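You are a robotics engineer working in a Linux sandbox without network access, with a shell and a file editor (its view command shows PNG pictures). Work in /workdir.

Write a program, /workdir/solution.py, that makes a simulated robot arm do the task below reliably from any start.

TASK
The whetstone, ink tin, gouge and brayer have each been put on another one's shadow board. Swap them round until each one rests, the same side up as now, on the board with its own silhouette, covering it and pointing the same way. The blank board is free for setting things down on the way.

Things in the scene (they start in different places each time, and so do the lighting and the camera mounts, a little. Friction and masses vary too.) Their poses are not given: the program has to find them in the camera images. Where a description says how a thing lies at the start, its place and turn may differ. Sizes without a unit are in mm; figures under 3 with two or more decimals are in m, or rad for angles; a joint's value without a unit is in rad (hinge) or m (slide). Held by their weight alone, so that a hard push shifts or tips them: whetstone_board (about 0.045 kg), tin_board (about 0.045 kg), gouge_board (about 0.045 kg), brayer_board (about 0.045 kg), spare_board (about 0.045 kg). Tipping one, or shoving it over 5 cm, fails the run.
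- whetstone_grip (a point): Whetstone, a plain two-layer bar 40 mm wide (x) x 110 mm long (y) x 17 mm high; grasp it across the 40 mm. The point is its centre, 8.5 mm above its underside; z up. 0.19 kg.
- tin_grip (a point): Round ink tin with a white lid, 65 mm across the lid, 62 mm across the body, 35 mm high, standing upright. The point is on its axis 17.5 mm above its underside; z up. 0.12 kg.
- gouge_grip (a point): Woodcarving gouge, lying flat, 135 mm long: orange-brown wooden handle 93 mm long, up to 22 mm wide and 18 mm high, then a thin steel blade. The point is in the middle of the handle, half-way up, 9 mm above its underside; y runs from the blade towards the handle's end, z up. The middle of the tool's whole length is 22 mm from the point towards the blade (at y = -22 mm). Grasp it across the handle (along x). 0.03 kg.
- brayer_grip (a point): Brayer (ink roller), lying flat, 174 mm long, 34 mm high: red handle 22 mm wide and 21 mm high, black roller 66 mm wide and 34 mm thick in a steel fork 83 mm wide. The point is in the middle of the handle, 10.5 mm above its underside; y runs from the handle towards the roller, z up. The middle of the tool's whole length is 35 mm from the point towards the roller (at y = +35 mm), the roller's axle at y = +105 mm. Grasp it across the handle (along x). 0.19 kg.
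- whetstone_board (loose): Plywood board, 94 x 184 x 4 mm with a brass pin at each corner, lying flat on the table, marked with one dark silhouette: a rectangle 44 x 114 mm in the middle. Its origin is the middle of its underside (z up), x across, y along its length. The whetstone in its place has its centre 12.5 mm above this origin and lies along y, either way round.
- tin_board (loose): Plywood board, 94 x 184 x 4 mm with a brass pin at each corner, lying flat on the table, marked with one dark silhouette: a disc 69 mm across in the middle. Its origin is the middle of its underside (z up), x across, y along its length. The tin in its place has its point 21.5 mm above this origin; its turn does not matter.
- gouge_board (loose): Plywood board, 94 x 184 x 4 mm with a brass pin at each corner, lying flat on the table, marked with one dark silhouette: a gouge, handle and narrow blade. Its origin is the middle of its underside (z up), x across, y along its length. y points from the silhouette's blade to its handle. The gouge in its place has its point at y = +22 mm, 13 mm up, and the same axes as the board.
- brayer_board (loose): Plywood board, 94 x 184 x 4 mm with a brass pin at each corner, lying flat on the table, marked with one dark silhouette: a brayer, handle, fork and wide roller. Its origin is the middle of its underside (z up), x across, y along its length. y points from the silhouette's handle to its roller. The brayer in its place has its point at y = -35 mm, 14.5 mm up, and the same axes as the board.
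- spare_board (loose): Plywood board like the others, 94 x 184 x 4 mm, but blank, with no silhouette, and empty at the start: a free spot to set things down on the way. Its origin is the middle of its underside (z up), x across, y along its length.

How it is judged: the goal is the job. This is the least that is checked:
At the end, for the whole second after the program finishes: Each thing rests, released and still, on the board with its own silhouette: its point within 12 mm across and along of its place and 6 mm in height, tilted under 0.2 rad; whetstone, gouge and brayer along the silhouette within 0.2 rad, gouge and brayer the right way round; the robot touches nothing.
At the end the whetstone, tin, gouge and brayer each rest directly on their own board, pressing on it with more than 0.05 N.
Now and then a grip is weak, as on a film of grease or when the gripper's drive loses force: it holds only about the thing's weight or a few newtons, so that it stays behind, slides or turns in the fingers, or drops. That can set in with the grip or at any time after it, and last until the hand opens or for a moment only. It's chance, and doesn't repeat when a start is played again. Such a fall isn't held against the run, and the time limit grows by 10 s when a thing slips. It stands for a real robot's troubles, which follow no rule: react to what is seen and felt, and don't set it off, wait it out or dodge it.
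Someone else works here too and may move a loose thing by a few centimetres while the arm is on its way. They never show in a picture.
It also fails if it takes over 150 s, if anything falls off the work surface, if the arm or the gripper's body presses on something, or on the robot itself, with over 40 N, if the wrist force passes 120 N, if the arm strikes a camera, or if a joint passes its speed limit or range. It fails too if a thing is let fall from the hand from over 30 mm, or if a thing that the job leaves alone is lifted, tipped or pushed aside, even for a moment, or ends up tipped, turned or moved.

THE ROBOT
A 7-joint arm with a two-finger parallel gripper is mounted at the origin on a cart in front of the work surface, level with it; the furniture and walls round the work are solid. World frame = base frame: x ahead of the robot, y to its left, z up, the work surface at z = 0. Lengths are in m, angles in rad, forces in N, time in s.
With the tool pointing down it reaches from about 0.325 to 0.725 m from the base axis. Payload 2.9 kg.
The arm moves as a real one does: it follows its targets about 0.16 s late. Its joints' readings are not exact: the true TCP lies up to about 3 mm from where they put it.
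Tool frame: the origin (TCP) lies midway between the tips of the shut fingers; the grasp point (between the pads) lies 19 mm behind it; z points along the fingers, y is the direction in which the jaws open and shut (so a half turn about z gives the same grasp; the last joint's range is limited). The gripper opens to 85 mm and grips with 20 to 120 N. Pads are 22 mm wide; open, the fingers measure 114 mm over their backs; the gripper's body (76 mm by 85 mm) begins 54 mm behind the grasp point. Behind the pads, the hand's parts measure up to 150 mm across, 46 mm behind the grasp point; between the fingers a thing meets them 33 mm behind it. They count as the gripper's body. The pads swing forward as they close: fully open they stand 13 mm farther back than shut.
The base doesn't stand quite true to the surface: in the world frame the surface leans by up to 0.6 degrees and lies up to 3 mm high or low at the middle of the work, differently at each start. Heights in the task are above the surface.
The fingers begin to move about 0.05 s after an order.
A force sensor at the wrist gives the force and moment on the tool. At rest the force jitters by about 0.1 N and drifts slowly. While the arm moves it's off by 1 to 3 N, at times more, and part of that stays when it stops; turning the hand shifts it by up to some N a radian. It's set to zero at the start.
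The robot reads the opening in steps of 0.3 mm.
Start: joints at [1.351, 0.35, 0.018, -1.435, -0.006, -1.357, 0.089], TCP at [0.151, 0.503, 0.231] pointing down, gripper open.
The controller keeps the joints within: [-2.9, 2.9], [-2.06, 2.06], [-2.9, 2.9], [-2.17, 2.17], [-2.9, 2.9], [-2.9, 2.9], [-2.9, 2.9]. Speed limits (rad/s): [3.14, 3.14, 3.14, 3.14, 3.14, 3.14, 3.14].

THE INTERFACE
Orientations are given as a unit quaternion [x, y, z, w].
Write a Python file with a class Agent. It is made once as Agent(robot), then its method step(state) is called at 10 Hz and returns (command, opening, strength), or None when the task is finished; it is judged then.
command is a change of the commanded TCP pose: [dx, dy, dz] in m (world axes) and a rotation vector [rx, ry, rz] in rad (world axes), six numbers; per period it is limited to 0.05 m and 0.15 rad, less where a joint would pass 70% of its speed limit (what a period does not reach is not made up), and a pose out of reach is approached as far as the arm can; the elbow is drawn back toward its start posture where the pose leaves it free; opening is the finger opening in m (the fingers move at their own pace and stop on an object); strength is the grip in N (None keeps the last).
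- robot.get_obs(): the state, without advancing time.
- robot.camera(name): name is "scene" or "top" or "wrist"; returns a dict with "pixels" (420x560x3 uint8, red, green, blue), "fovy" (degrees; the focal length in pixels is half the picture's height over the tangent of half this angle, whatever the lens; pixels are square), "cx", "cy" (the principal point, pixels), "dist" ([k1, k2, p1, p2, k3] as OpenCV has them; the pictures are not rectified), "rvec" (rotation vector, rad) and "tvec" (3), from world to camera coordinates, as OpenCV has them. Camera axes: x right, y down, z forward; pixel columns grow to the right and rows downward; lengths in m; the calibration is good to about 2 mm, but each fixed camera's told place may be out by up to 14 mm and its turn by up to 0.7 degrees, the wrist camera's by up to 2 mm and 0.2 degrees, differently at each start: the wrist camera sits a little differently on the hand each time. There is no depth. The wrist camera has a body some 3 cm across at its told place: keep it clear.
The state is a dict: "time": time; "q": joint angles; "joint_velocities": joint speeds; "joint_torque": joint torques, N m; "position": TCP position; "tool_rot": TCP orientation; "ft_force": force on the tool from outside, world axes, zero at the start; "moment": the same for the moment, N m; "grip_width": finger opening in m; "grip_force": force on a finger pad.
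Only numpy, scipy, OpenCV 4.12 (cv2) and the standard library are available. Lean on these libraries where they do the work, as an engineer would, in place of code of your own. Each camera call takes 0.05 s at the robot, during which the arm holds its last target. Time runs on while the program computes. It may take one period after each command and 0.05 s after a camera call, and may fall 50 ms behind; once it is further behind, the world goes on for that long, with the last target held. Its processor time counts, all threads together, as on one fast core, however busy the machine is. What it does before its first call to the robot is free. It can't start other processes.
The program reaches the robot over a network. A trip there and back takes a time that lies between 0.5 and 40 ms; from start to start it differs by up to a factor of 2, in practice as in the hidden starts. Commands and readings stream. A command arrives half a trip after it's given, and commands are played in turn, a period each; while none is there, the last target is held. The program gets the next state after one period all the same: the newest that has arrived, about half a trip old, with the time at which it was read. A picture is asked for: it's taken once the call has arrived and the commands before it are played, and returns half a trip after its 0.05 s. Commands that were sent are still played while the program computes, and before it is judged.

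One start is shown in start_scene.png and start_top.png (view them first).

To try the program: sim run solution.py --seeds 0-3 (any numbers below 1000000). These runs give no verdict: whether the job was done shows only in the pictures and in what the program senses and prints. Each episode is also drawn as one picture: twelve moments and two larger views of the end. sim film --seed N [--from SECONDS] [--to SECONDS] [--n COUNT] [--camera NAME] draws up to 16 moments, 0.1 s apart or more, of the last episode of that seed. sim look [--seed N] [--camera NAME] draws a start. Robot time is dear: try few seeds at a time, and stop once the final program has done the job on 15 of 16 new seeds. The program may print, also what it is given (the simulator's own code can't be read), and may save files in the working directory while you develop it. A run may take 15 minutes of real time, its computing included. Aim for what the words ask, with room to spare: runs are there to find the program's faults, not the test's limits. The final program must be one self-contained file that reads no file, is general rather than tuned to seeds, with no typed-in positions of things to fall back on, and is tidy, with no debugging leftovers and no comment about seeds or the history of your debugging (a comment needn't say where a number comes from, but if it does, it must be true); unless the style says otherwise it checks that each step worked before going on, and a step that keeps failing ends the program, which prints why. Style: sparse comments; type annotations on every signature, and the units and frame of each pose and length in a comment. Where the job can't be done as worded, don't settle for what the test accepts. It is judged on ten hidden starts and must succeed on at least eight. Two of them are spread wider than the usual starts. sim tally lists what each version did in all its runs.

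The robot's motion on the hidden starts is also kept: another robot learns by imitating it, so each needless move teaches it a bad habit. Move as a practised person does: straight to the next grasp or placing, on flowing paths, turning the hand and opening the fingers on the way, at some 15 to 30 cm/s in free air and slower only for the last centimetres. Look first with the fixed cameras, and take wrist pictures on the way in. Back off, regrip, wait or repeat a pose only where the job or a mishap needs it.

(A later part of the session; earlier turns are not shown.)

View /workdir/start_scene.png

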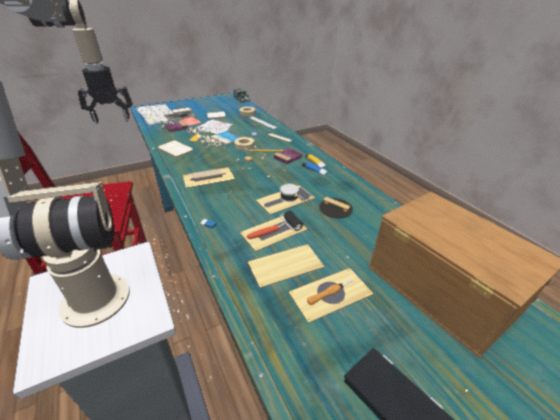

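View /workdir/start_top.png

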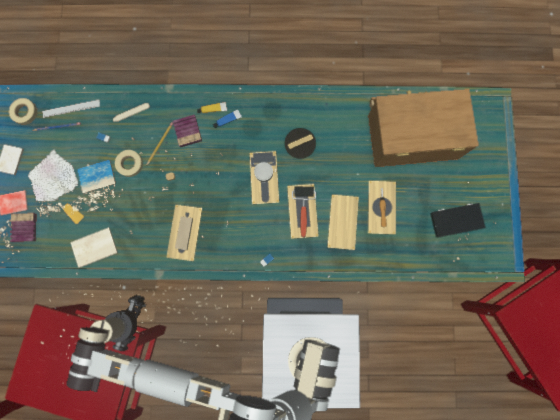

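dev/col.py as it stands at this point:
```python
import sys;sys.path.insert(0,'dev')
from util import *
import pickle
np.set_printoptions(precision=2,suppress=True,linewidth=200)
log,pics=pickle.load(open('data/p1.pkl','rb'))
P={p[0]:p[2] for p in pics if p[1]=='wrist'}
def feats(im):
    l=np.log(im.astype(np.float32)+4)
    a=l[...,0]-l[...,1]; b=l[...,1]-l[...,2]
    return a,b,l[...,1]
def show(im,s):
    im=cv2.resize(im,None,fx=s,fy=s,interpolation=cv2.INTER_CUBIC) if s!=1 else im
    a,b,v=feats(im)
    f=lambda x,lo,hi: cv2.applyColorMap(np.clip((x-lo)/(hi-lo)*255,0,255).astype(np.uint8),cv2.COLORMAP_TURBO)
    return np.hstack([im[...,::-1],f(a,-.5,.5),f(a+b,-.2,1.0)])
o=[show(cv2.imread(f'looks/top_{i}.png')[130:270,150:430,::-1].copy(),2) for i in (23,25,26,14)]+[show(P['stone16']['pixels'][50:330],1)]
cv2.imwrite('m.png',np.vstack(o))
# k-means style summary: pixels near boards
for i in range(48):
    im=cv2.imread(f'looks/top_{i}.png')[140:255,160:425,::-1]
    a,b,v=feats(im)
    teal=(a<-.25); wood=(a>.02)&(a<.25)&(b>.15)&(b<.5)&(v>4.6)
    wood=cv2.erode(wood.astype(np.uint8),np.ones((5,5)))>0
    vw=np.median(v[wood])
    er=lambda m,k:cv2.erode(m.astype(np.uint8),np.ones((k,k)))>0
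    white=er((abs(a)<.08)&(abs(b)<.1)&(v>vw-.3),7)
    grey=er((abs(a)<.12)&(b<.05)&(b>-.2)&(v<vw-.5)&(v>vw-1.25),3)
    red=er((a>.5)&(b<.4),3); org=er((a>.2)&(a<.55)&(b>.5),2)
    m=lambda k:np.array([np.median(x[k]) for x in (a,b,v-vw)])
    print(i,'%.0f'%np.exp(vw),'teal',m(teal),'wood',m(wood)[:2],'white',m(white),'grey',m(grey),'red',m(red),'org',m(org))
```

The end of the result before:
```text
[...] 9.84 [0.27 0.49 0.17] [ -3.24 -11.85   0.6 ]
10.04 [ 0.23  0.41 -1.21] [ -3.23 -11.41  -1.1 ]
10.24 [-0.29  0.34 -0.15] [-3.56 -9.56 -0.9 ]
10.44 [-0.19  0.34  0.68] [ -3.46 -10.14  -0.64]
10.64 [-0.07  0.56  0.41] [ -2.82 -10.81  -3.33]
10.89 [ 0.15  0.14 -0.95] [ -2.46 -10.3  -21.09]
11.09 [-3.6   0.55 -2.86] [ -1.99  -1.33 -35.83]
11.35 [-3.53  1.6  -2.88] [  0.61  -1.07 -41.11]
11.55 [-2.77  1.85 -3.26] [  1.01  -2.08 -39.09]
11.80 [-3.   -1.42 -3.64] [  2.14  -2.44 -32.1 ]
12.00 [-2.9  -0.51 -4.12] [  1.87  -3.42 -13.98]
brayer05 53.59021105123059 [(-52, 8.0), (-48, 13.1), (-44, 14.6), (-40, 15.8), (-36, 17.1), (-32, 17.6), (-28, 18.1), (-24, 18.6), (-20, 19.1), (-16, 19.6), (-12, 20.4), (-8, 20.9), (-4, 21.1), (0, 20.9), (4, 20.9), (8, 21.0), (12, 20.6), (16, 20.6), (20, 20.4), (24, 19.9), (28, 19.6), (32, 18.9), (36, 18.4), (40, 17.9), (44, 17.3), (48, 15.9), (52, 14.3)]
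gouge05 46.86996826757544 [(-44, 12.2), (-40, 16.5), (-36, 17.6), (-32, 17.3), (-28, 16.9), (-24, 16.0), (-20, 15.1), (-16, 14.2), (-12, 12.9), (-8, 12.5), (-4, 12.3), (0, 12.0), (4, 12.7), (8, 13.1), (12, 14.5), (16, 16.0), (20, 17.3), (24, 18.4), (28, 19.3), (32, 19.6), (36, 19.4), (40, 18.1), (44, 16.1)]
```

```bash
cd /workdir; cat > solution.py <<'E'
"""Swap a whetstone, an ink tin, a gouge and a brayer onto their own shadow boards.

Lengths are in m, angles in rad, forces in N and times in s, unless marked mm.
A pose is a 4x4 matrix, body to world unless said otherwise. A body's x axis runs along it towards
its working end (blade, roller) and z is up. A thing's origin is the middle of its underside and a
board's the middle of its top, so the two poses are equal when the thing is in its place.
A station is [x, y, z, heading] of the downward-pointing TCP in the world frame, the heading being
the direction of the tool's x axis.
"""
from __future__ import annotations

import copy
from collections.abc import Callable, Generator, Iterable, Sequence
from dataclasses import dataclass, field
from typing import Any

import cv2
import numpy as np
from scipy.optimize import least_squares, linear_sum_assignment
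from scipy.spatial.transform import Rotation

cv2.setNumThreads(1)

Array = np.ndarray
Steps = Generator[Array, None, None]

MM = 0.001
PERIOD = 0.1
BOARD_THICKNESS = 0.004
CELL = 0.004  # m per cell of a search map
TURNS = 48  # templates per full turn
MARK_CELL = 0.002  # m per cell of a silhouette map
MARK_HALF = (44, 22)  # half size of a silhouette map along and across the board, in cells

SPEED = 0.29  # m/s in free air
SPEED_UP, SLOW_DOWN, CORNERING = 0.7, 0.35, 1.0  # m/s^2
TURN_LENGTH = 0.22  # m of path that 1 rad of hand turn counts for
MIN_RADIUS, MAX_RADIUS = 0.37, 0.76  # m from the base axis
WRIST_RANGE = 2.7  # rad, last joint
LAG = 0.17
EMPTY_LIFT, CARRY_LIFT, SEARCH_LIFT = 0.085, 0.058, 0.13  # m above the grasp height
LAST_LOOK = 0.045  # m above the goal, where the last picture is taken
SEARCH_RADIUS = 0.06  # m round a body's last known place
PLACE_SLACK, TURN_SLACK = 0.0075, 0.11  # m and rad within which a thing counts as in its place
MAX_MISHAPS = 5
TIME_LIMIT = 140.0

# Prior standard deviations of a fit in the body's frame: x, y, z in m, then roll, pitch, yaw in rad.
LYING = np.array([0.05, 0.05, 0, 0, 0, 0.5])
BOARD_CLOSE = np.array([0.05, 0.05, 0.003, 0, 0, 0.5])
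FALLEN = np.array([0.05, 0.05, 0.01, 0, 0.1, 0.5])
HELD = np.array([0.02, 0.005, 0.004, 0, 0.1, 0.05])


class Mishap(Exception):
    """A step did not work and has to be planned anew."""


class GiveUp(Exception):
    """The job cannot be finished."""


# ---------------------------------------------------------------- geometry

def wrap(angle: float, period: float = 2 * np.pi) -> float:
    return (angle + period / 2) % period - period / 2


def ramp(value: Array | float, zero: float, one: float) -> Array:
    return np.clip((value - zero) / (one - zero), 0, 1)


def make_pose(position: Sequence[float], rotvec: Sequence[float]) -> Array:
    pose = np.eye(4)
    pose[:3, :3] = cv2.Rodrigues(np.asarray(rotvec, float))[0]
    pose[:3, 3] = position
    return pose


def flat_pose(x: float, y: float, z: float, heading: float) -> Array:
    return make_pose((x, y, z), (0, 0, heading))


def heading_of(pose: Array) -> float:
    return float(np.arctan2(pose[1, 0], pose[0, 0]))


def apply(pose: Array, points: Array) -> Array:
    return points @ pose[:3, :3].T + pose[:3, 3]


def at_height(polygon: Array, z: float) -> Array:
    return np.column_stack([polygon, np.full(len(polygon), z)])


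def profile(*sections: tuple[float, float]) -> Array:
    """Anticlockwise outline in m (body frame) from (x, full width) sections in mm."""
    side = np.array(sections, float) * (MM, MM / 2)
    return np.vstack([side * (1, -1), side[::-1]])


def disc(diameter_mm: float) -> Array:
    angles = np.linspace(0, 2 * np.pi, 40, endpoint=False)
    return np.column_stack([np.cos(angles), np.sin(angles)]) * diameter_mm * MM / 2


def overlap(first: Array, second: Array) -> bool:
    """Whether the convex hulls of two sets of world points overlap, seen from above."""
    hulls = [cv2.convexHull((points[:, :2] / MM).astype(np.float32)) for points in (first, second)]
    return cv2.intersectConvexConvex(*hulls)[0] > 0


def draw(polygons: Iterable[Array], cell: float, half: tuple[int, int], grow: float = 0.0) -> Array:
    """Share of each cell that the polygons cover, grown by `grow` m; the origin is the middle cell."""
    fine = 8
    size = (2 * half[0] + 1, 2 * half[1] + 1)
    canvas = np.zeros((size[1] * fine, size[0] * fine), np.uint8)
    for polygon in polygons:
        corners = (polygon[:, :2] / cell + np.add(half, 0.5)) * fine - 0.5
        cv2.fillPoly(canvas, [np.round(corners).astype(np.int32)], 1)
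    distance = cv2.distanceTransform(1 - canvas, cv2.DIST_L2, 3) * cell / fine
    return cv2.resize((distance <= grow).astype(np.float32), size, interpolation=cv2.INTER_AREA)


# ---------------------------------------------------------------- shapes

@dataclass
class Part:
    material: str
    outline: Array  # m, body frame
    level: float  # m above the body's origin, where the outline is seen
    top: float  # m above the body's origin
    weight: float = 1.0  # share in the search score; 0 for parts too thin to look for


class Shape:
    """A body's parts, with search templates and points along its outline (m, body frame)."""

    def __init__(self, parts: list[Part], symmetry: int) -> None:
        self.parts = parts
        self.symmetry = symmetry  # equal looks per turn; 0 for a round body
        self.seen = [part for part in parts if part.weight]
        self.materials = [part.material for part in self.seen]
        self.level = parts[0].level
        self.radius = max(np.linalg.norm(part.outline, axis=1).max() for part in parts)
        self.half = int(self.radius / CELL) + 4
        self.solids = [np.vstack([at_height(part.outline, z) for z in (0, part.top)]) for part in parts]
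        turns = TURNS // symmetry if symmetry else 1
        self.templates = [self._template(2 * np.pi * turn / TURNS) for turn in range(turns)]
        rims = [self._rim(part) for part in self.seen]
        self.points, self.normals = (np.vstack(column) for column in zip(*rims))
        self.owner = np.concatenate([np.full(len(rim[0]), index) for index, rim in enumerate(rims)])

    def _template(self, heading: float) -> Array:
        layers = []
        for part in self.seen:
            polygon = [apply(flat_pose(0, 0, 0, heading), at_height(part.outline, 0))]
            inside = draw(polygon, CELL, (self.half, self.half))
            band = draw(polygon, CELL, (self.half, self.half), 0.008) - inside
            if part.material == "board":
                inside -= cv2.erode(inside, np.ones((7, 7)))
            layers.append((inside / inside.sum() - band / band.sum()) * part.weight / 2)
        return np.dstack(layers)

    @staticmethod
    def _rim(part: Part) -> tuple[Array, Array]:
        loop = np.vstack([part.outline, part.outline[:1]])
        along = np.r_[0, np.cumsum(np.linalg.norm(np.diff(loop, axis=0), axis=1))]
        marks = np.linspace(0, along[-1], int(np.clip(along[-1] / 0.004, 8, 90)), endpoint=False)
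        before, after = (np.column_stack([np.interp((marks + step) % along[-1], along, axis) for axis in loop.T])
                         for step in (-0.0005, 0.0005))
        tangent = (after - before) / np.linalg.norm(after - before, axis=1, keepdims=True)
        return at_height((before + after) / 2, part.level), at_height(tangent[:, ::-1] * (1, -1), 0)

    def footprint(self, pose: Array) -> list[Array]:
        return [apply(pose, solid) for solid in self.solids]


@dataclass
class Kind:
    shape: Shape
    grasp: tuple[float, float]  # m, TCP along and above the thing's origin
    width: float  # m between the pads when held
    opening: float  # m between the pads on the way in
    strength: float


BOARD = Shape([Part("board", profile((-92, 94), (92, 94)), 0, 0)], 2)
KINDS = {
    "whetstone": Kind(Shape([Part("stone", profile((-55, 40), (55, 40)), 0.017, 0.017)], 2),
                      (0, 0.002), 0.040, 0.068, 60),
    "tin": Kind(Shape([Part("white", disc(65), 0.034, 0.035)], 0), (0, 0.003), 0.065, 0.085, 50),
    "gouge": Kind(Shape([
        Part("orange", profile((-68, 6), (-66, 13), (-62, 18), (-57, 19), (-42, 17), (-30, 14), (-20, 14),
                               (-10, 16), (0, 20), (10, 22), (18, 20), (24, 16)), 0.009, 0.018, 0.7),
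        Part("black", profile((25, 14), (36, 12)), 0.009, 0.016, 0.15),
        Part("white", profile((37, 5), (67, 5)), 0.009, 0.012, 0.15)], 1), (-0.023, 0.003), 0.016, 0.048, 40),
    "brayer": Kind(Shape([
        Part("red", profile((-87, 8), (-83, 14), (-71, 18), (-55, 20), (-39, 22), (-27, 22), (-11, 21),
                            (5, 19), (17, 15)), 0.0105, 0.021, 0.7),
        Part("black", profile((53, 66), (87, 66)), 0.017, 0.034, 0.3),
        Part("white", profile((17, 4), (42, 4)), 0.013, 0.016, 0),
        Part("white", profile((42, 83), (72, 83)), 0.015, 0.020, 0)], 1), (-0.010, 0.003), 0.021, 0.050, 90),
}
ROLES = [*KINDS, "spare"]
MARKS = np.array([[draw([part.outline * way for part in kind.shape.parts], MARK_CELL, MARK_HALF, 0.002)
                   for way in (1, -1)] for kind in KINDS.values()])


def gripper_solids(opening: float) -> list[Array]:
    """Corners of convex pieces that enclose the gripper (m, tool frame)."""
    inner = opening / MM / 2
    tip = -13 * (opening / 0.085) ** 2
    pad = [(13, y, z) for y in (inner - 2, inner + 12) for z in (tip + 3, tip - 40)]
    links = [(20, inner - 3, tip - 36), (21, inner + 28, tip - 34), (22, 78, -68), (22, 8, -78), (22, 70, -95)]
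    palm = [(40, y, z) for y in (0, 44) for z in (-72, -95)]
    return [np.vstack([np.array(piece) * (end, side, 1) for end in (-1, 1)]) * MM
            for piece in (pad, links, palm) for side in (-1, 1)]


# ---------------------------------------------------------------- vision

class View:
    """One calibrated picture; its fourth channel is zero where nothing can be seen."""

    def __init__(self, shot: dict[str, Any], shift: Sequence[float] = (0, 0)) -> None:
        """`shift` (m, world x and y) corrects the camera's told place."""
        self.image = cv2.cvtColor(shot["pixels"], cv2.COLOR_RGB2RGBA)
        focal = self.image.shape[0] / 2 / np.tan(np.radians(shot["fovy"]) / 2)
        self.matrix = np.array([[focal, 0, shot["cx"]], [0, focal, shot["cy"]], [0, 0, 1]])
        self.dist = np.asarray(shot["dist"], float)
        self.pose = flat_pose(*shift, 0, 0) @ np.linalg.inv(make_pose(np.ravel(shot["tvec"]), shot["rvec"]))
        self.from_world = np.linalg.inv(self.pose)
        red, green = np.log(self.image[::6, ::6, :2].reshape(-1, 2) + 4.0).T
        bench = green[red - green < -0.25]
        self.bench_light = float(np.median(bench if len(bench) > 50 else green))

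    def project(self, points: Array) -> Array:
        local = apply(self.from_world, points.reshape(-1, 3))
        rays = np.clip(local / np.maximum(local[:, 2:], 0.01), -1.3, 1.3)
        pixels = cv2.projectPoints(rays, np.zeros(3), np.zeros(3), self.matrix, self.dist)[0]
        return pixels.reshape(*points.shape[:-1], 2)

    def without(self, solids: Iterable[Array]) -> View:
        """A copy in which whatever lies behind the convex solids (world points) is hidden."""
        view = copy.copy(self)
        view.image = self.image.copy()
        for solid in solids:
            hull = cv2.convexHull(np.round(self.project(solid)).astype(np.int32))
            cv2.fillConvexPoly(view.image, hull, (0, 0, 0, 0))
            cv2.polylines(view.image, [hull], True, (0, 0, 0, 0), 2)
        return view

    def sample(self, pixels: Array) -> Array:
        return cv2.remap(self.image, pixels.astype(np.float32), None, cv2.INTER_LINEAR)

    def patch(self, pose: Array, cell: float, half: tuple[int, int]) -> Array:
        """The picture laid onto the x-y plane of `pose`, whose origin is the middle cell."""
        grid = np.array([[cell, 0, -cell * half[0]], [0, cell, -cell * half[1]], [0, 0, 0], [0, 0, 1]])
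        to_camera = (self.from_world @ pose @ grid)[:3]
        size = (2 * half[0] + 1, 2 * half[1] + 1)
        ideal, real = (cv2.initUndistortRectifyMap(matrix, dist, np.linalg.inv(to_camera), np.eye(3), size,
                                                   cv2.CV_32FC2)[0]
                       for matrix, dist in ((np.eye(3), None), (self.matrix, self.dist)))
        real[np.linalg.norm(ideal, axis=2) > 1.5] = -10  # the lens model folds back far off the axis
        return self.sample(real)

    def evidence(self, colours: Array, material: str) -> Array:
        """From +1 (the material) through 0 (unknown) to -1 (its surroundings), for each sample."""
        red, green, blue = np.moveaxis(np.log(colours[..., :3].astype(np.float32) + 4), -1, 0)
        warm, yellow, light = red - green, green - blue, green - self.bench_light
        tint, bright = warm + yellow, ramp(light, 0.12, 0.3)
        if material == "board":
            streak = ramp(warm, 0.05, 0) * ramp(yellow, 0.1, 0.2) * (1 - bright)
            bench = np.maximum(ramp(warm, -0.1, -0.2), streak) * ramp(light, -0.8, -0.6)
            value = ramp(warm, -0.06, 0) * ramp(tint, 0.12, 0.22) * bright - bench
        elif material == "mark":
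            value = 2 * ramp(light, 0.4, 0.05) - 1
        elif material == "stone":
            value = 2 * (ramp(tint, 0.13, 0.19) * ramp(tint, 0.36, 0.30) * ramp(warm, -0.02, 0.03) * bright
                         * (colours[..., 0] < 250)) - 1
        elif material == "white":
            value = 2 * ramp(np.abs(warm) + np.abs(yellow), 0.22, 0.12) * bright - 1
        elif material == "orange":
            value = 2 * ramp(warm, 0.13, 0.22) * ramp(warm, 0.55, 0.45) * ramp(yellow, 0.33, 0.45) - 1
        elif material == "red":
            value = 2 * ramp(warm, 0.35, 0.5) * ramp(yellow, 0.55, 0.42) - 1
        else:
            value = 2 * ramp(light, -0.3, -0.55) * ramp(np.abs(warm), 0.35, 0.25) - 1
        return (value * (colours[..., 3] == 255)).astype(np.float32)


def sweep(view: View, shape: Shape, centre: Array, extent: tuple[float, float], spread: float) -> Array:
    """Match the shape, lying flat within `extent` (m, world x and y) and `spread` of the pose `centre`.

    Returns a row [score, x, y, heading] (world frame) for each cell; a perfect match scores 1.
    """
    cells = [int(length / CELL) for length in extent]
    x, y, z = centre[:3, 3]
    colours = view.patch(flat_pose(x, y, z + shape.level, 0), CELL, (cells[0] + shape.half, cells[1] + shape.half))
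    layers = np.dstack([view.evidence(colours, material) for material in shape.materials])
    count, step = len(shape.templates), 2 * np.pi / TURNS
    reach = min(int(spread / step), count // 2)
    turns = (round(heading_of(centre) / step) + np.arange(-reach, reach + 1))[:count]
    scores = np.array([cv2.matchTemplate(layers, shape.templates[turn % count], cv2.TM_CCORR) for turn in turns])
    rows, columns = np.indices(scores.shape[1:])
    return np.column_stack([scores.max(0).ravel(), x + (columns.ravel() - cells[0]) * CELL,
                            y + (rows.ravel() - cells[1]) * CELL, turns[scores.argmax(0).ravel()] * step])


def find_edges(view: View, shape: Shape, pose: Array, reach: float) -> tuple[Array, Array, Array]:
    """Look for each outline point's edge within `reach` m: whether found, its pixel and its normal."""
    tangents = np.cross(shape.normals, (0, 0, 1))
    pixels, along, outward = view.project(apply(pose, shape.points + MM * np.array(
        [0 * tangents, tangents, shape.normals])))
    along, outward = along - pixels, outward - pixels
    normals = along[:, ::-1] * (1, -1) / (np.linalg.norm(along, axis=1, keepdims=True) + 1e-9)
    normals *= np.sign(np.sum(normals * outward, axis=1, keepdims=True))
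    span = max(2.0, reach / MM * np.median(np.linalg.norm(along, axis=1)))
    offsets = np.arange(-int(2 * span) - 4, int(2 * span) + 5) / 2
    colours = view.sample(pixels[:, None] + normals[:, None] * offsets[:, None])
    signs = np.zeros(colours.shape[:2])
    for index, material in enumerate(shape.materials):
        signs[shape.owner == index] = view.evidence(colours[shape.owner == index], material)
    gate = np.maximum(signs[:, :-8], 0) * np.maximum(-signs[:, 8:], 0)
    slope = np.linalg.norm(colours[:, 6:-2, :3] - colours[:, 2:-6, :3].astype(float), axis=2)
    strength = slope * ramp(gate, 0.1, 0.4) * np.exp(-0.5 * (offsets[4:-4] / span) ** 2)
    near = np.abs(np.arange(strength.shape[1]) - strength.argmax(1)[:, None]) <= 2
    weights = near * strength ** 2 + 1e-9
    shifts = weights @ offsets[4:-4] / weights.sum(1)
    return strength.max(1) > 4, pixels + normals * shifts[:, None], normals


def fit(view: View, shape: Shape, start: Array, slack: Array) -> tuple[Array, float]:
    """Fit the outline to the picture's edges; returns the pose and the share of the outline that fits.

    The share is 0 if the edges found leave the body free to slide or turn.
    """
    slack = slack * (1, 1, 1, 1, 1, shape.symmetry > 0)
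    free = np.flatnonzero(slack)

    def moved(values: Array) -> Array:
        change = np.zeros(6)
        change[free] = values * slack[free]
        return start @ make_pose(change[:3], change[3:])

    def residuals(values: Array) -> Array:
        error = view.project(apply(moved(values), shape.points[found])) - edges[found]
        return np.r_[np.sum(error * normals[found], axis=1), values]

    values = np.zeros(len(free))
    for reach, softness in ((0.008, 2.0), (0.003, 0.8)):
        found, edges, normals = find_edges(view, shape, moved(values), reach)
        if found.sum() < 12:
            return start, 0.0
        result = least_squares(residuals, values, loss="cauchy", f_scale=softness, x_scale="jac",
                               ftol=1e-3, max_nfev=8)
        values = result.x
    fitting = np.abs(result.fun[:-len(free)]) < 2.0
    jacobian = result.jac[:-len(free)][fitting]
    spread = np.zeros(6)
    spread[free] = np.sqrt(np.diag(np.linalg.inv(jacobian.T @ jacobian + np.eye(len(free))))) * slack[free]
    pinned = spread[:2].max() < 0.003 and spread[5] < 0.04
    return moved(values), float(pinned * fitting.sum() / len(shape.points))


def locate(view: View, shape: Shape, guess: Array, radius: float, spread: float, slack: Array) -> Array | None:
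    """The body's pose within `radius` m and `spread` rad of the pose `guess`, if it is seen there."""
    matches = sweep(view, shape, guess, (radius, radius), spread)
    score, x, y, heading = matches[matches[:, 0].argmax()]
    if score < 0.3:
        return None
    pose, share = fit(view, shape, flat_pose(x, y, guess[2, 3], heading), slack)
    return pose if share > 0.3 else None


def locate_held(view: View, shape: Shape, guess: Array, pivot: Array) -> Array | None:
    """The pose of a thing that may have slid, or turned about `pivot` (m, its frame), in the fingers."""
    pose, share = fit(view, shape, guess, HELD)
    if share > 0.55:
        return pose
    trials = np.array([guess @ make_pose(pivot + (along, 0, -down), (0, pitch, 0)) @ make_pose(-pivot, (0, 0, 0))
                       for pitch in np.arange(-1.0, 1.01, 0.125) for along in np.arange(-0.016, 0.017, 0.008)
                       for down in (0, 0.006, 0.012)])
    probes = np.array([shape.points[::4] + side * 0.003 * shape.normals[::4] for side in (-1, 1)])
    points = np.einsum("tij,spj->tspi", trials[:, :3, :3], probes) + trials[:, None, None, :3, 3]
    colours = view.sample(view.project(points).reshape(len(trials), -1, 2)).reshape(*points.shape[:3], 4)
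    scores = sum((view.evidence(colours[:, :, shape.owner[::4] == index], material).sum(2) @ (1, -1))
                 for index, material in enumerate(shape.materials))
    other, other_share = fit(view, shape, trials[np.argmax(scores)], HELD)
    if other_share > share:
        pose, share = other, other_share
    return pose if share > 0.3 else None


# ---------------------------------------------------------------- world model

@dataclass(eq=False)
class Board:
    pose: Array
    first_seen: Array  # m, world x and y according to the top camera
    top_error: Array | None = None  # m, world x and y: wrist camera less top camera
    votes: Array = field(default_factory=lambda: np.zeros((len(KINDS), 2)))  # per silhouette and way round


@dataclass(eq=False)
class Thing:
    name: str
    kind: Kind
    pose: Array
    seen_close: bool = False
    fallen: bool = False
    placed: bool = False
    mishaps: int = 0


class Bench:
    """What is known of the boards and things."""

    def __init__(self, view: View) -> None:
        self.top_shift = np.zeros(2)  # m, world x and y
        self.boards: list[Board] = []
        self.things: list[Thing] = []
        self.homes: dict[str, Board] = {}
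        self._find_boards(view)
        self._find_things(view)
        for board in self.boards:
            self.read_mark(view, board)

    def _find_boards(self, view: View) -> None:
        centre = flat_pose((0.25 + MAX_RADIUS) / 2, 0, BOARD_THICKNESS, 0)
        matches = sweep(view, BOARD, centre, ((MAX_RADIUS - 0.25) / 2, MAX_RADIUS - 0.1), np.pi)
        matches = matches[np.hypot(matches[:, 1], matches[:, 2]) < MAX_RADIUS]
        while len(self.boards) < len(ROLES):
            score, x, y, heading = matches[matches[:, 0].argmax()]
            if score < 0.4:
                raise Mishap(f"only {len(self.boards)} boards are in sight")
            pose, share = fit(view, BOARD, flat_pose(x, y, BOARD_THICKNESS, heading), LYING)
            if share > 0.3:
                self.boards.append(Board(pose, pose[:2, 3].copy()))
            local = (matches[:, 1:3] - (x, y)) @ pose[:2, :2]
            matches = matches[np.any(np.abs(local) > (0.13, 0.08), axis=1)]

    def _find_things(self, view: View) -> None:
        centres = np.array([board.pose[:2, 3] for board in self.boards])
        low, high = centres.min(0) - SEARCH_RADIUS, centres.max(0) + SEARCH_RADIUS
        centre = flat_pose(*(low + high) / 2, BOARD_THICKNESS, 0)
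        for name, kind in KINDS.items():
            matches = sweep(view, kind.shape, centre, tuple((high - low) / 2), np.pi)
            matches = matches[np.linalg.norm(matches[:, None, 1:3] - centres, axis=2).min(1) < 0.08]
            score, x, y, heading = matches[matches[:, 0].argmax()]
            if score < 0.25:
                raise Mishap(f"the {name} is not in sight")
            pose = flat_pose(x, y, BOARD_THICKNESS, heading)
            fitted, share = fit(view, kind.shape, pose, LYING)
            self.things.append(Thing(name, kind, fitted if share > 0.3 else pose))

    def read_mark(self, view: View, board: Board) -> None:
        """Add what shows of the board's silhouette to its votes and share out the boards anew."""
        clear = view.without(solid for thing in self.things for solid in thing.kind.shape.footprint(thing.pose))
        board.votes += np.tensordot(MARKS, clear.evidence(clear.patch(board.pose, MARK_CELL, MARK_HALF), "mark"))
        votes = np.array([[*each.votes.max(1), 0] for each in self.boards])
        self.homes = {ROLES[role]: self.boards[index]
                      for index, role in zip(*linear_sum_assignment(votes, maximize=True))}

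    def see_board(self, view: View, board: Board) -> bool:
        """Update the board from a wrist picture, and with it all that only the top camera has seen."""
        pose = locate(view, BOARD, board.pose, SEARCH_RADIUS, 0.45, BOARD_CLOSE)
        if pose is None:
            return False
        board.pose = pose
        if board.top_error is None:
            board.top_error = pose[:2, 3] - board.first_seen
            shift = np.median([each.top_error for each in self.boards if each.top_error is not None], axis=0)
            for body in [each for each in self.boards if each.top_error is None] + [
                    thing for thing in self.things if not thing.seen_close]:
                body.pose[:2, 3] += shift - self.top_shift
            self.top_shift = shift
        return True

    def see_thing(self, view: View, thing: Thing, radius: float = SEARCH_RADIUS, spread: float = 0.6) -> bool:
        """Update the thing from a wrist picture."""
        shape, guess = thing.kind.shape, thing.pose.copy()
        guess[2, 3] = self.floor(shape.footprint(guess)[0])
        pose = locate(view, shape, guess, radius, spread, FALLEN if thing.fallen else LYING)
        if pose is not None:
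            thing.pose, thing.seen_close = pose, True
        return pose is not None

    def see_all(self, view: View) -> None:
        """Take in from a top picture which things have been moved on their boards."""
        for thing in self.things:
            board = self.homes[thing.name]
            board_pose = locate(view, BOARD, board.pose, SEARCH_RADIUS, 0.45, LYING)
            pose = locate(view, thing.kind.shape, thing.pose, SEARCH_RADIUS, 0.6, LYING)
            if board_pose is not None and pose is not None:
                board.pose, thing.pose = board_pose, pose
                thing.placed = self.in_place(thing, 1.2)

    def board_near(self, point: Array) -> Board:
        return min(self.boards, key=lambda board: np.linalg.norm(
            np.maximum(np.abs((point[:2] - board.pose[:2, 3]) @ board.pose[:2, :2]) - (0.092, 0.047), 0)))

    def floor(self, points: Array) -> float:
        """World z of the highest board, or else of the bench, under the hull of the world points."""
        heights = [board.pose[2, 3] for board in self.boards if overlap(points, BOARD.footprint(board.pose)[0])]
        return max(heights, default=self.board_near(points.mean(0)).pose[2, 3] - BOARD_THICKNESS)

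    def place_on(self, thing: Thing, board: Board) -> Array:
        """The pose the thing is to have on the board, turned no more than it must be."""
        symmetry = thing.kind.shape.symmetry
        heading, now = heading_of(board.pose), heading_of(thing.pose)
        if board is self.homes[thing.name] and symmetry == 1:
            heading += np.pi * board.votes[ROLES.index(thing.name)].argmax()
        else:
            heading = now + wrap(heading - now, np.pi) * (symmetry > 0)
        return flat_pose(*board.pose[:3, 3], heading)

    def in_place(self, thing: Thing, allowance: float = 1.0) -> bool:
        error = np.linalg.inv(self.place_on(thing, self.homes[thing.name])) @ thing.pose
        return bool(np.abs(error[:2, 3]).max() < PLACE_SLACK * allowance
                    and abs(heading_of(error)) < TURN_SLACK * allowance)

    def covers(self, thing: Thing, board: Board) -> bool:
        middle = apply(board.pose, at_height(profile((-84, 76), (84, 76)), 0))
        return any(overlap(middle, solid) for solid in thing.kind.shape.footprint(thing.pose))

    def next_move(self, hand: Array) -> tuple[Thing, Board]:
        """The first move of the shortest way to finish the job, from `hand` (m, world x and y)."""
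        spare = self.homes["spare"]

        def best(start: Array, left: dict[Thing, tuple[Array, set[Board]]]) -> tuple[float, Any]:
            def free(board: Board, mover: Thing) -> bool:
                return not any(board in covered for thing, (_, covered) in left.items() if thing is not mover)

            moves = [(thing, self.homes[thing.name]) for thing in left if free(self.homes[thing.name], thing)]
            moves = moves or [(thing, spare) for thing in left if free(spare, thing) and left[thing][1] - {spare}]
            options = [(0.0 if not left else np.inf, None)]
            for thing, board in moves:
                source, target = left[thing][0], board.pose[:2, 3]
                rest = {other: state for other, state in left.items() if other is not thing}
                if board is spare:
                    rest[thing] = (target, {spare})
                length = np.linalg.norm(source - start) + np.linalg.norm(target - source)
                options.append((length + best(target, rest)[0], (thing, board)))
            return min(options, key=lambda option: option[0])

        move = best(hand, {thing: (thing.pose[:2, 3], {board for board in self.boards if self.covers(thing, board)})
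                           for thing in self.things if not thing.placed})[1]
        if move is None:
            raise GiveUp("no board is free to set a thing down on")
        return move


# ---------------------------------------------------------------- motion

def plan_path(start: Array, goal: Array, cruise: float) -> Array:
    """Stations, one per period, of an arch from `start` over world height `cruise` to `goal`."""
    scale = np.array([1, 1, 1, TURN_LENGTH])
    first, last = start * scale, goal * scale
    up, over = first.copy(), last.copy()
    up[2], over[2] = max(first[2], cruise), max(last[2], cruise)
    corners = [first, up, over, last]
    way = over - up
    nearest = up + way * np.clip(-up[:2] @ way[:2] / (way[:2] @ way[:2] + 1e-12), 0, 1)
    radius = np.hypot(*nearest[:2])
    if radius < min(MIN_RADIUS, np.hypot(*up[:2]) - 0.01, np.hypot(*over[:2]) - 0.01):
        nearest[:2] *= (MIN_RADIUS + 0.02) / radius
        corners.insert(2, nearest)
    if np.linalg.norm(way) < 0.03 and first[2] > last[2] + LAST_LOOK:
        corners = [first, (first + last) / 2 * (0, 0, 1, 0) + last * (1, 1, 0, 1), last]
    corners = [corner for corner, previous in zip(corners, [np.inf, *corners])
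               if np.linalg.norm(corner - previous) > 1e-4]
    if len(corners) < 2:
        return goal[None].copy()

    points, blend = [corners[0]], np.linspace(0, 1, 25)[:, None]
    for index in range(1, len(corners) - 1):
        corner, ends = corners[index], []
        for other in (index - 1, index + 1):
            leg = corners[other] - corner
            share = 0.75 if other in (0, len(corners) - 1) else 0.49
            ends.append(corner + leg * min(share, 0.09 / np.linalg.norm(leg)))
        points.extend((1 - blend) ** 2 * ends[0] + 2 * blend * (1 - blend) * corner + blend ** 2 * ends[1])
    points = np.array([*points, corners[-1]])

    along = np.r_[0, np.cumsum(np.linalg.norm(np.diff(points, axis=0), axis=1))]
    marks = np.linspace(0, along[-1], int(along[-1] / 0.003) + 5)
    points = np.column_stack([np.interp(marks, along, axis) for axis in points.T])
    bend = np.linalg.norm(np.gradient(np.gradient(points, marks, axis=0), marks, axis=0), axis=1)
    squared = np.minimum(SPEED ** 2, CORNERING / (bend + 1e-6))
    squared[[0, -1]] = 0
    for rate, order in ((SPEED_UP, 1), (SPEED_UP, -1)):
        gain = 2 * rate * marks
        squared = (np.minimum.accumulate(squared[::order] - gain) + gain)[::order]
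    speed = np.sqrt(np.clip(squared, 0, 2 * SLOW_DOWN * (marks[-1] - marks)))
    times = np.r_[0, np.cumsum(2 * np.diff(marks) / (speed[1:] + speed[:-1]))]
    ticks = np.linspace(0, times[-1], int(np.ceil(times[-1] / PERIOD)) + 1)[1:]
    return np.column_stack([np.interp(ticks, times, axis) for axis in points.T]) / scale


class Arm:
    """Turns stations into commands and makes up for the steady part of the following error."""

    def __init__(self, state: dict[str, Any]) -> None:
        self.state = state
        self.target = np.r_[state["position"], heading_of(self.tcp)]
        self.sent = self.target.copy()
        self.velocity = np.zeros(4)  # station change per period
        self.offset = np.zeros(4)  # measured less commanded station
        self.history = [np.r_[state["time"], self.sent]]
        self.opening = 0.085
        self.strength = 40.0

    @property
    def tcp(self) -> Array:
        return make_pose(self.state["position"], Rotation.from_quat(self.state["tool_rot"]).as_rotvec())

    @property
    def station(self) -> Array:
        return np.r_[self.state["position"], self.target[3] + wrap(heading_of(self.tcp) - self.target[3])]

    @property
    def force(self) -> Array:
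        return np.asarray(self.state["ft_force"])

    def command(self, station: Array, touching: bool = False) -> Array:
        now, past = self.state["time"], np.array(self.history[-8:])
        early, due, late = np.array([np.interp(now - LAG + np.array([-0.2, 0, 0.1]), past[:, 0], axis)
                                     for axis in past[:, 1:].T]).T
        if not touching:
            calm = 1 / (1 + ((late - early) / (0.008, 0.008, 0.008, 0.02)) ** 2)
            self.offset += 0.2 * calm * (self.station - due - self.offset)
        self.velocity, self.target = station - self.target, station.copy()
        change = station - self.offset - self.sent
        change /= max(1, np.linalg.norm(change[:3]) / 0.045, abs(change[3]) / 0.145)
        self.sent = self.sent + change
        self.history.append(np.r_[now + PERIOD, self.sent])
        return np.r_[change[:3], 0, 0, change[3]]

    def hold(self, periods: int = 1, touching: bool = True) -> Steps:
        for _ in range(periods):
            yield self.command(self.target, touching)

    def brake(self) -> Steps:
        while np.linalg.norm(self.velocity[:3]) > 0.006:
            yield self.command(self.target + 0.45 * self.velocity)

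    def move(self, goal: Array, cruise: float = -np.inf) -> Steps:
        for station in plan_path(self.target, goal, cruise):
            yield self.command(station)

    def heading_for(self, heading: float, period: float, then: Sequence[tuple[Array, float]]) -> float:
        """The nearest of `heading` + n `period` that keeps the last joint in range.

        `then` lists the world points to be visited, each with the turn made by then.
        """
        position, joint = self.state["position"], self.state["q"][6]
        zero = joint - np.arctan2(position[1], position[0]) + self.station[3]

        def cost(option: float) -> float:
            worst = max(abs(zero + np.arctan2(point[1], point[0]) - option - turn) for point, turn in then)
            return abs(option - self.target[3]) + 100 * max(0, worst - WRIST_RANGE)

        nearest = self.target[3] + wrap(heading - self.target[3], period)
        return min((nearest + period * count for count in (-1, 0, 1)), key=cost)


# ---------------------------------------------------------------- the job

class Agent:
    def __init__(self, robot: Any) -> None:
        self.robot = robot
        self.job: Steps | None = None
        self.arm: Arm
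        self.bench: Bench
        self.to_tool = np.eye(4)  # the tool's pose in the wrist camera's frame
        self.unchecked: tuple[Thing, Board] | None = None
        self.grip = np.eye(4)  # the held thing's pose in the tool frame

    def step(self, state: dict[str, Any]) -> tuple[Array, float, float] | None:
        if self.job is None:
            self.arm, self.job = Arm(state), self.run()
        self.arm.state = state
        try:
            return next(self.job), self.arm.opening, self.arm.strength
        except StopIteration:
            return None

    def run(self) -> Steps:
        try:
            yield from self.survey()
            while not all(thing.placed for thing in self.bench.things):
                if self.arm.state["time"] > TIME_LIMIT:
                    raise GiveUp("out of time")
                yield from self.next_transfer()
                if all(thing.placed for thing in self.bench.things):
                    yield from self.final_check()
            print("done: every thing is on its own board")
        except GiveUp as reason:
            print(f"giving up: {reason}")
            yield from self.rise(EMPTY_LIFT)

    def survey(self) -> Steps:
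        self.to_tool = View(self.robot.camera("wrist")).from_world @ self.arm.tcp
        for name in ("top", "top", "scene"):
            try:
                self.bench = Bench(View(self.robot.camera(name)))
                return
            except Mishap as reason:
                print(f"{name} camera: {reason}")
            yield from self.arm.hold(2)
        raise GiveUp("the boards and things cannot be found")

    def wrist_view(self) -> tuple[View, Array]:
        """A wrist picture with the gripper masked out, and the tool's pose when it was taken."""
        view = View(self.robot.camera("wrist"))
        tool = view.pose @ self.to_tool
        widths = {self.arm.state["grip_width"], self.robot.get_obs()["grip_width"]}
        return view.without(apply(tool, solid) for width in widths for solid in gripper_solids(width)), tool

    def next_transfer(self) -> Steps:
        thing, board = self.bench.next_move(self.arm.target[:2])
        try:
            yield from self.pick(thing, board)
            if not thing.placed:
                yield from self.put(thing, board)
        except Mishap as mishap:
            reason, culprit = mishap.args
            yield from self.recover(culprit, reason)

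    def travel(self, goal: Callable[[], Array], cruise: float, watch: Callable[[Array, bool], None]) -> Steps:
        """Follow an arch to a goal that may shift on the way.

        `watch` is called each period with the way still to go (a station difference) and whether this
        is the moment for the last look.
        """
        arm = self.arm
        path = plan_path(arm.target, goal(), cruise)
        low = np.flatnonzero(path[:, 2] > path[-1, 2] + LAST_LOOK)
        gate = low[-1] + 1 if len(low) else 0
        shift, rate = np.zeros(4), np.zeros(4)
        for index, station in enumerate(path):
            watch(goal() - arm.station, index == gate)
            previous, waited = path[max(index - 1, 0)], 0
            while True:
                error = goal() - path[-1] - shift
                wanted = 0.45 * error / max(1, np.linalg.norm(error[:3]) / 0.035)
                rate += 0.7 * (wanted - rate)
                shift += rate
                if index != gate or (np.linalg.norm(error[:2]) < 0.006 and abs(error[3]) < 0.08):
                    break
                yield arm.command(previous + shift)
                waited += 1
            yield arm.command(station + shift)

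    def grasp_station(self, thing: Thing, heading: float) -> Array:
        """Where to close the fingers, at the heading nearest to `heading` that suits the thing."""
        along, above = thing.kind.grasp
        point = apply(thing.pose, np.array([along, 0, above]))
        if thing.kind.shape.symmetry:
            heading += wrap(heading_of(thing.pose) - heading, np.pi)
        floor = self.bench.floor(self.finger_area(np.r_[point, heading], thing.kind.opening))
        raised = point[2] - above - floor > 0.007
        return np.r_[point[:2], point[2] if raised else floor + above, heading]

    @staticmethod
    def finger_area(station: Array, opening: float) -> Array:
        width = opening / MM + 30
        return apply(flat_pose(*station), at_height(profile((-14, width), (14, width)), 0))

    def grasp_heading(self, thing: Thing, board: Board) -> float:
        place = self.bench.place_on(thing, board)
        stops = [(thing.pose[:3, 3], 0.0), (place[:3, 3], wrap(heading_of(place) - heading_of(thing.pose)))]
        if thing.kind.shape.symmetry:
            return self.arm.heading_for(heading_of(thing.pose), np.pi, stops)
        others = [solid for other in self.bench.things if other is not thing
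                  for solid in other.kind.shape.footprint(other.pose)]
        natural = self.arm.heading_for(heading_of(self.bench.homes[thing.name].pose), np.pi, stops)

        def cost(heading: float) -> float:
            areas = [self.finger_area(np.r_[point, heading], thing.kind.opening + 0.008) for point, _ in stops]
            return abs(heading - natural) + 10 * sum(overlap(area, solid) for area in areas for solid in others)

        return min(natural + np.linspace(-1.5, 1.5, 11), key=cost)

    def pick(self, thing: Thing, board: Board) -> Steps:
        arm, bench, kind = self.arm, self.bench, thing.kind
        heading = self.grasp_heading(thing, board)
        start, last_picture, calm_force = arm.station, -np.inf, None

        def watch(way: Array, last_look: bool) -> None:
            nonlocal last_picture, calm_force
            now, risen = arm.state["time"], arm.station[2] - start[2]
            if self.unchecked is None or risen > 0.02:
                arm.opening = kind.opening
            if self.unchecked is not None and (risen > 0.03 or last_look):
                last_picture = now
                self.check_release()
            if calm_force is not None and np.linalg.norm(arm.force - calm_force) > 9:
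                raise Mishap(f"the fingers met something on the way to the {thing.name}", thing)
            due = calm_force is None and np.linalg.norm(way[:2]) < 0.13 and now - last_picture > 0.4
            if last_look or (due and self.unchecked is None):
                last_picture = now
                view, _ = self.wrist_view()
                under = bench.board_near(thing.pose[:3, 3])
                board_seen = bench.see_board(view, under)
                if bench.see_thing(view, thing) and board_seen:
                    bench.read_mark(view, under)
                elif last_look and not bench.see_thing(view, thing):
                    raise Mishap(f"the {thing.name} is not where it was", thing)
            if last_look:
                calm_force = arm.force

        goal = self.grasp_station(thing, heading)
        yield from self.travel(lambda: self.grasp_station(thing, heading), goal[2] + EMPTY_LIFT, watch)
        goal = self.grasp_station(thing, heading)
        for _ in range(8):
            watch(np.zeros(4), False)
            if arm.station[2] - goal[2] < 0.004:
                break
            yield arm.command(goal)

        arm.opening, arm.strength = 0.0, kind.strength
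        for _ in range(12):
            width = arm.state["grip_width"]
            yield arm.command(goal, width < kind.width + 0.008)
            if abs(arm.state["grip_width"] - width) < 0.001 and width < kind.opening - 0.005:
                break
        if abs(arm.state["grip_width"] - kind.width) > 0.008:
            raise Mishap(f"the fingers closed to {arm.state['grip_width'] / MM:.0f} mm on the {thing.name}", thing)
        self.grip = np.linalg.inv(arm.tcp) @ thing.pose

    def release_station(self, thing: Thing, board: Board) -> Array:
        """Where the hand must be once the held thing lies flat in its place on the board."""
        tool = np.linalg.inv(self.grip)
        level = min(thing.kind.shape.level, 0.025)
        reach = (level - tool[2, 3]) / tool[2, 2]
        pivot = tool[:3, 3] + reach * tool[:3, 2]
        place = self.bench.place_on(thing, board)
        heading = self.arm.target[3] + wrap(heading_of(place) - heading_of(thing.pose) + self.arm.station[3]
                                            - self.arm.target[3])
        return np.r_[apply(place, np.r_[pivot[:2], level + reach]), heading]

    def put(self, thing: Thing, board: Board) -> Steps:
        arm, bench, shape = self.arm, self.bench, thing.kind.shape
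        width, start, source = arm.state["grip_width"], arm.station, thing.pose
        last_picture, calm_force = arm.state["time"], None

        def watch(way: Array, last_look: bool) -> None:
            nonlocal last_picture, calm_force, goal
            now = arm.state["time"]
            if arm.state["grip_width"] < width - 0.007:
                thing.fallen = True
                raise Mishap(f"the {thing.name} slipped out of the fingers", thing)
            thing.pose = arm.tcp @ self.grip
            if last_look or (calm_force is None and now - last_picture > 0.45):
                last_picture = now
                view, tool = self.wrist_view()
                pivot = np.array([thing.kind.grasp[0], 0, shape.level])
                held = locate_held(view, shape, tool @ self.grip, pivot)
                if held is None:
                    thing.fallen = True
                    raise Mishap(f"the {thing.name} is no longer in the fingers", thing)
                self.grip = np.linalg.inv(tool) @ held
                thing.pose = arm.tcp @ self.grip
                if np.linalg.norm(way[:2]) < 0.14:
                    bench.see_board(view.without(shape.footprint(held)), board)
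                goal = self.release_station(thing, board)
            if last_look:
                calm_force = arm.force

        goal = self.release_station(thing, board)
        for command in self.travel(lambda: goal, max(start[2], goal[2]) + CARRY_LIFT, watch):
            yield command
            if calm_force is not None and arm.force[2] - calm_force[2] > 10:
                break
        for _ in range(8):
            if arm.force[2] - calm_force[2] > 2.5 or arm.station[2] < goal[2] - 0.001:
                break
            yield arm.command(np.r_[goal[:2], max(arm.target[2] - 0.001, goal[2] - 0.002), goal[3]], True)
        thing.pose = bench.place_on(thing, board)
        thing.fallen, thing.placed = False, board is bench.homes[thing.name]
        self.unchecked = thing, board
        yield from self.release(thing)

    def release(self, thing: Thing) -> Steps:
        arm = self.arm
        arm.opening = thing.kind.opening
        rest = arm.target.copy()
        rest[2] = max(rest[2], arm.station[2] - 0.001)
        for _ in range(10):
            yield arm.command(rest, True)
            if arm.state["grip_width"] > thing.kind.width + 0.006:
                return

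    def check_release(self) -> None:
        """See from a wrist picture that the thing last set down lies where it should."""
        (thing, board), self.unchecked = self.unchecked, None
        view, _ = self.wrist_view()
        board_seen, thing_seen = self.bench.see_board(view, board), self.bench.see_thing(view, thing)
        if not thing_seen:
            thing.placed = False
            raise Mishap(f"the {thing.name} is not where it was set down", thing)
        if thing.placed and board_seen and not self.bench.in_place(thing):
            thing.placed = False
            raise Mishap(f"the {thing.name} lies off its silhouette", thing)

    def rise(self, height: float) -> Steps:
        """Go straight up to `height` m above world z = 0."""
        yield from self.arm.brake()
        yield from self.arm.move(np.r_[self.arm.target[:2], max(height, self.arm.target[2]), self.arm.target[3]])

    def recover(self, thing: Thing, reason: str) -> Steps:
        """Clear the hand and find the thing again."""
        arm, bench = self.arm, self.bench
        print(f"{arm.state['time']:.1f} s: {reason}")
        thing.mishaps += 1
        arm.opening = thing.kind.opening
        if thing.mishaps > MAX_MISHAPS:
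            raise GiveUp(f"too many failures with the {thing.name}, the last being that {reason}")
        yield from self.rise(EMPTY_LIFT)
        yield from arm.hold(2, False)
        thing.pose = flat_pose(*thing.pose[:2, 3], BOARD_THICKNESS, heading_of(thing.pose))
        if bench.see_thing(self.wrist_view()[0], thing, 0.14, np.pi):
            return
        for name, shift in (("top", bench.top_shift), ("scene", (0, 0))):
            pose = locate(View(self.robot.camera(name), shift), thing.kind.shape, thing.pose, 0.25, np.pi, LYING)
            if pose is not None:
                thing.pose = pose
                return

    def final_check(self) -> Steps:
        yield from self.rise(EMPTY_LIFT + BOARD_THICKNESS)
        try:
            self.check_release()
        except Mishap as mishap:
            yield from self.recover(mishap.args[1], mishap.args[0])
            return
        self.bench.see_all(View(self.robot.camera("top"), self.bench.top_shift))
E
cat > dev/t_top.py <<'E'
import sys;sys.path.insert(0,'.')
import time;t0=time.time()
import solution as S, numpy as np, cv2, pickle, glob
print('import',time.time()-t0)
base=pickle.load(open(sorted(glob.glob('data/p0*'))[1],'rb'))['top']
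out=[];rec=[]
sc=[]
osw=S.sweep; ofit=S.fit
def sw(*a):
    r=osw(*a); sc.append('%.2f'%r[:,0].max()); return r
def ft(*a):
    r=ofit(*a); sc.append('(%.2f)'%r[1]); return r
S.sweep=sw;S.fit=ft
seeds=range(int(sys.argv[1]),int(sys.argv[2]))
for i in seeds:
    shot=dict(base,pixels=cv2.imread(f'looks/top_{i}.png')[...,::-1].copy()); sc.clear()
    t=time.process_time(); v=S.View(shot)
    try: b=S.Bench(v)
    except S.Mishap as e: print(i,'FAIL',e,sc); continue
    t=time.process_time()-t
    on={th.name:[k for k,h in b.homes.items() if b.covers(th,h)] for th in b.things}
    hd=[S.wrap(S.heading_of(b.place_on(th,b.homes[th.name]))) for th in b.things[2:]]+[S.heading_of(th.pose) for th in b.things[2:]]
    mar=[]
    for k,n in enumerate(S.KINDS):
        vv=b.homes[n].votes; mar.append(int(vv[k].max()-max(0,np.delete(vv.max(1),k).max())))
    gv=b.homes['gouge'].votes[2]
    print(i,'%.2fs'%t,' '.join(sc),[x[0][0] if len(x)==1 else x for x in on.values()],mar,int(abs(gv[0]-gv[1])),'DIR' if max(map(abs,hd))>1 else '')
    rec+=[[*x.pose[:2,3],S.wrap(S.heading_of(x.pose),np.pi),k=='spare'] for k,x in b.homes.items()]
    im=cv2.resize(shot['pixels'][...,::-1],None,fx=2,fy=2,interpolation=cv2.INTER_CUBIC)
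    for sh,p in [(S.BOARD,x.pose) for x in b.boards]+[(x.kind.shape,x.pose) for x in b.things]:
        for u in v.project(S.apply(p,sh.points)): im[int(u[1]*2+1),int(u[0]*2+1)]=(255,0,255)
    out.append(im[230:560,270:890])
while len(out)%3: out.append(out[0]*0)
cv2.imwrite('m.png',np.vstack([np.hstack(out[i:i+3]) for i in range(0,min(len(out),15),3)]))
np.save('data/boards.npy',rec)
E
python3 dev/t_top.py 0 48
```

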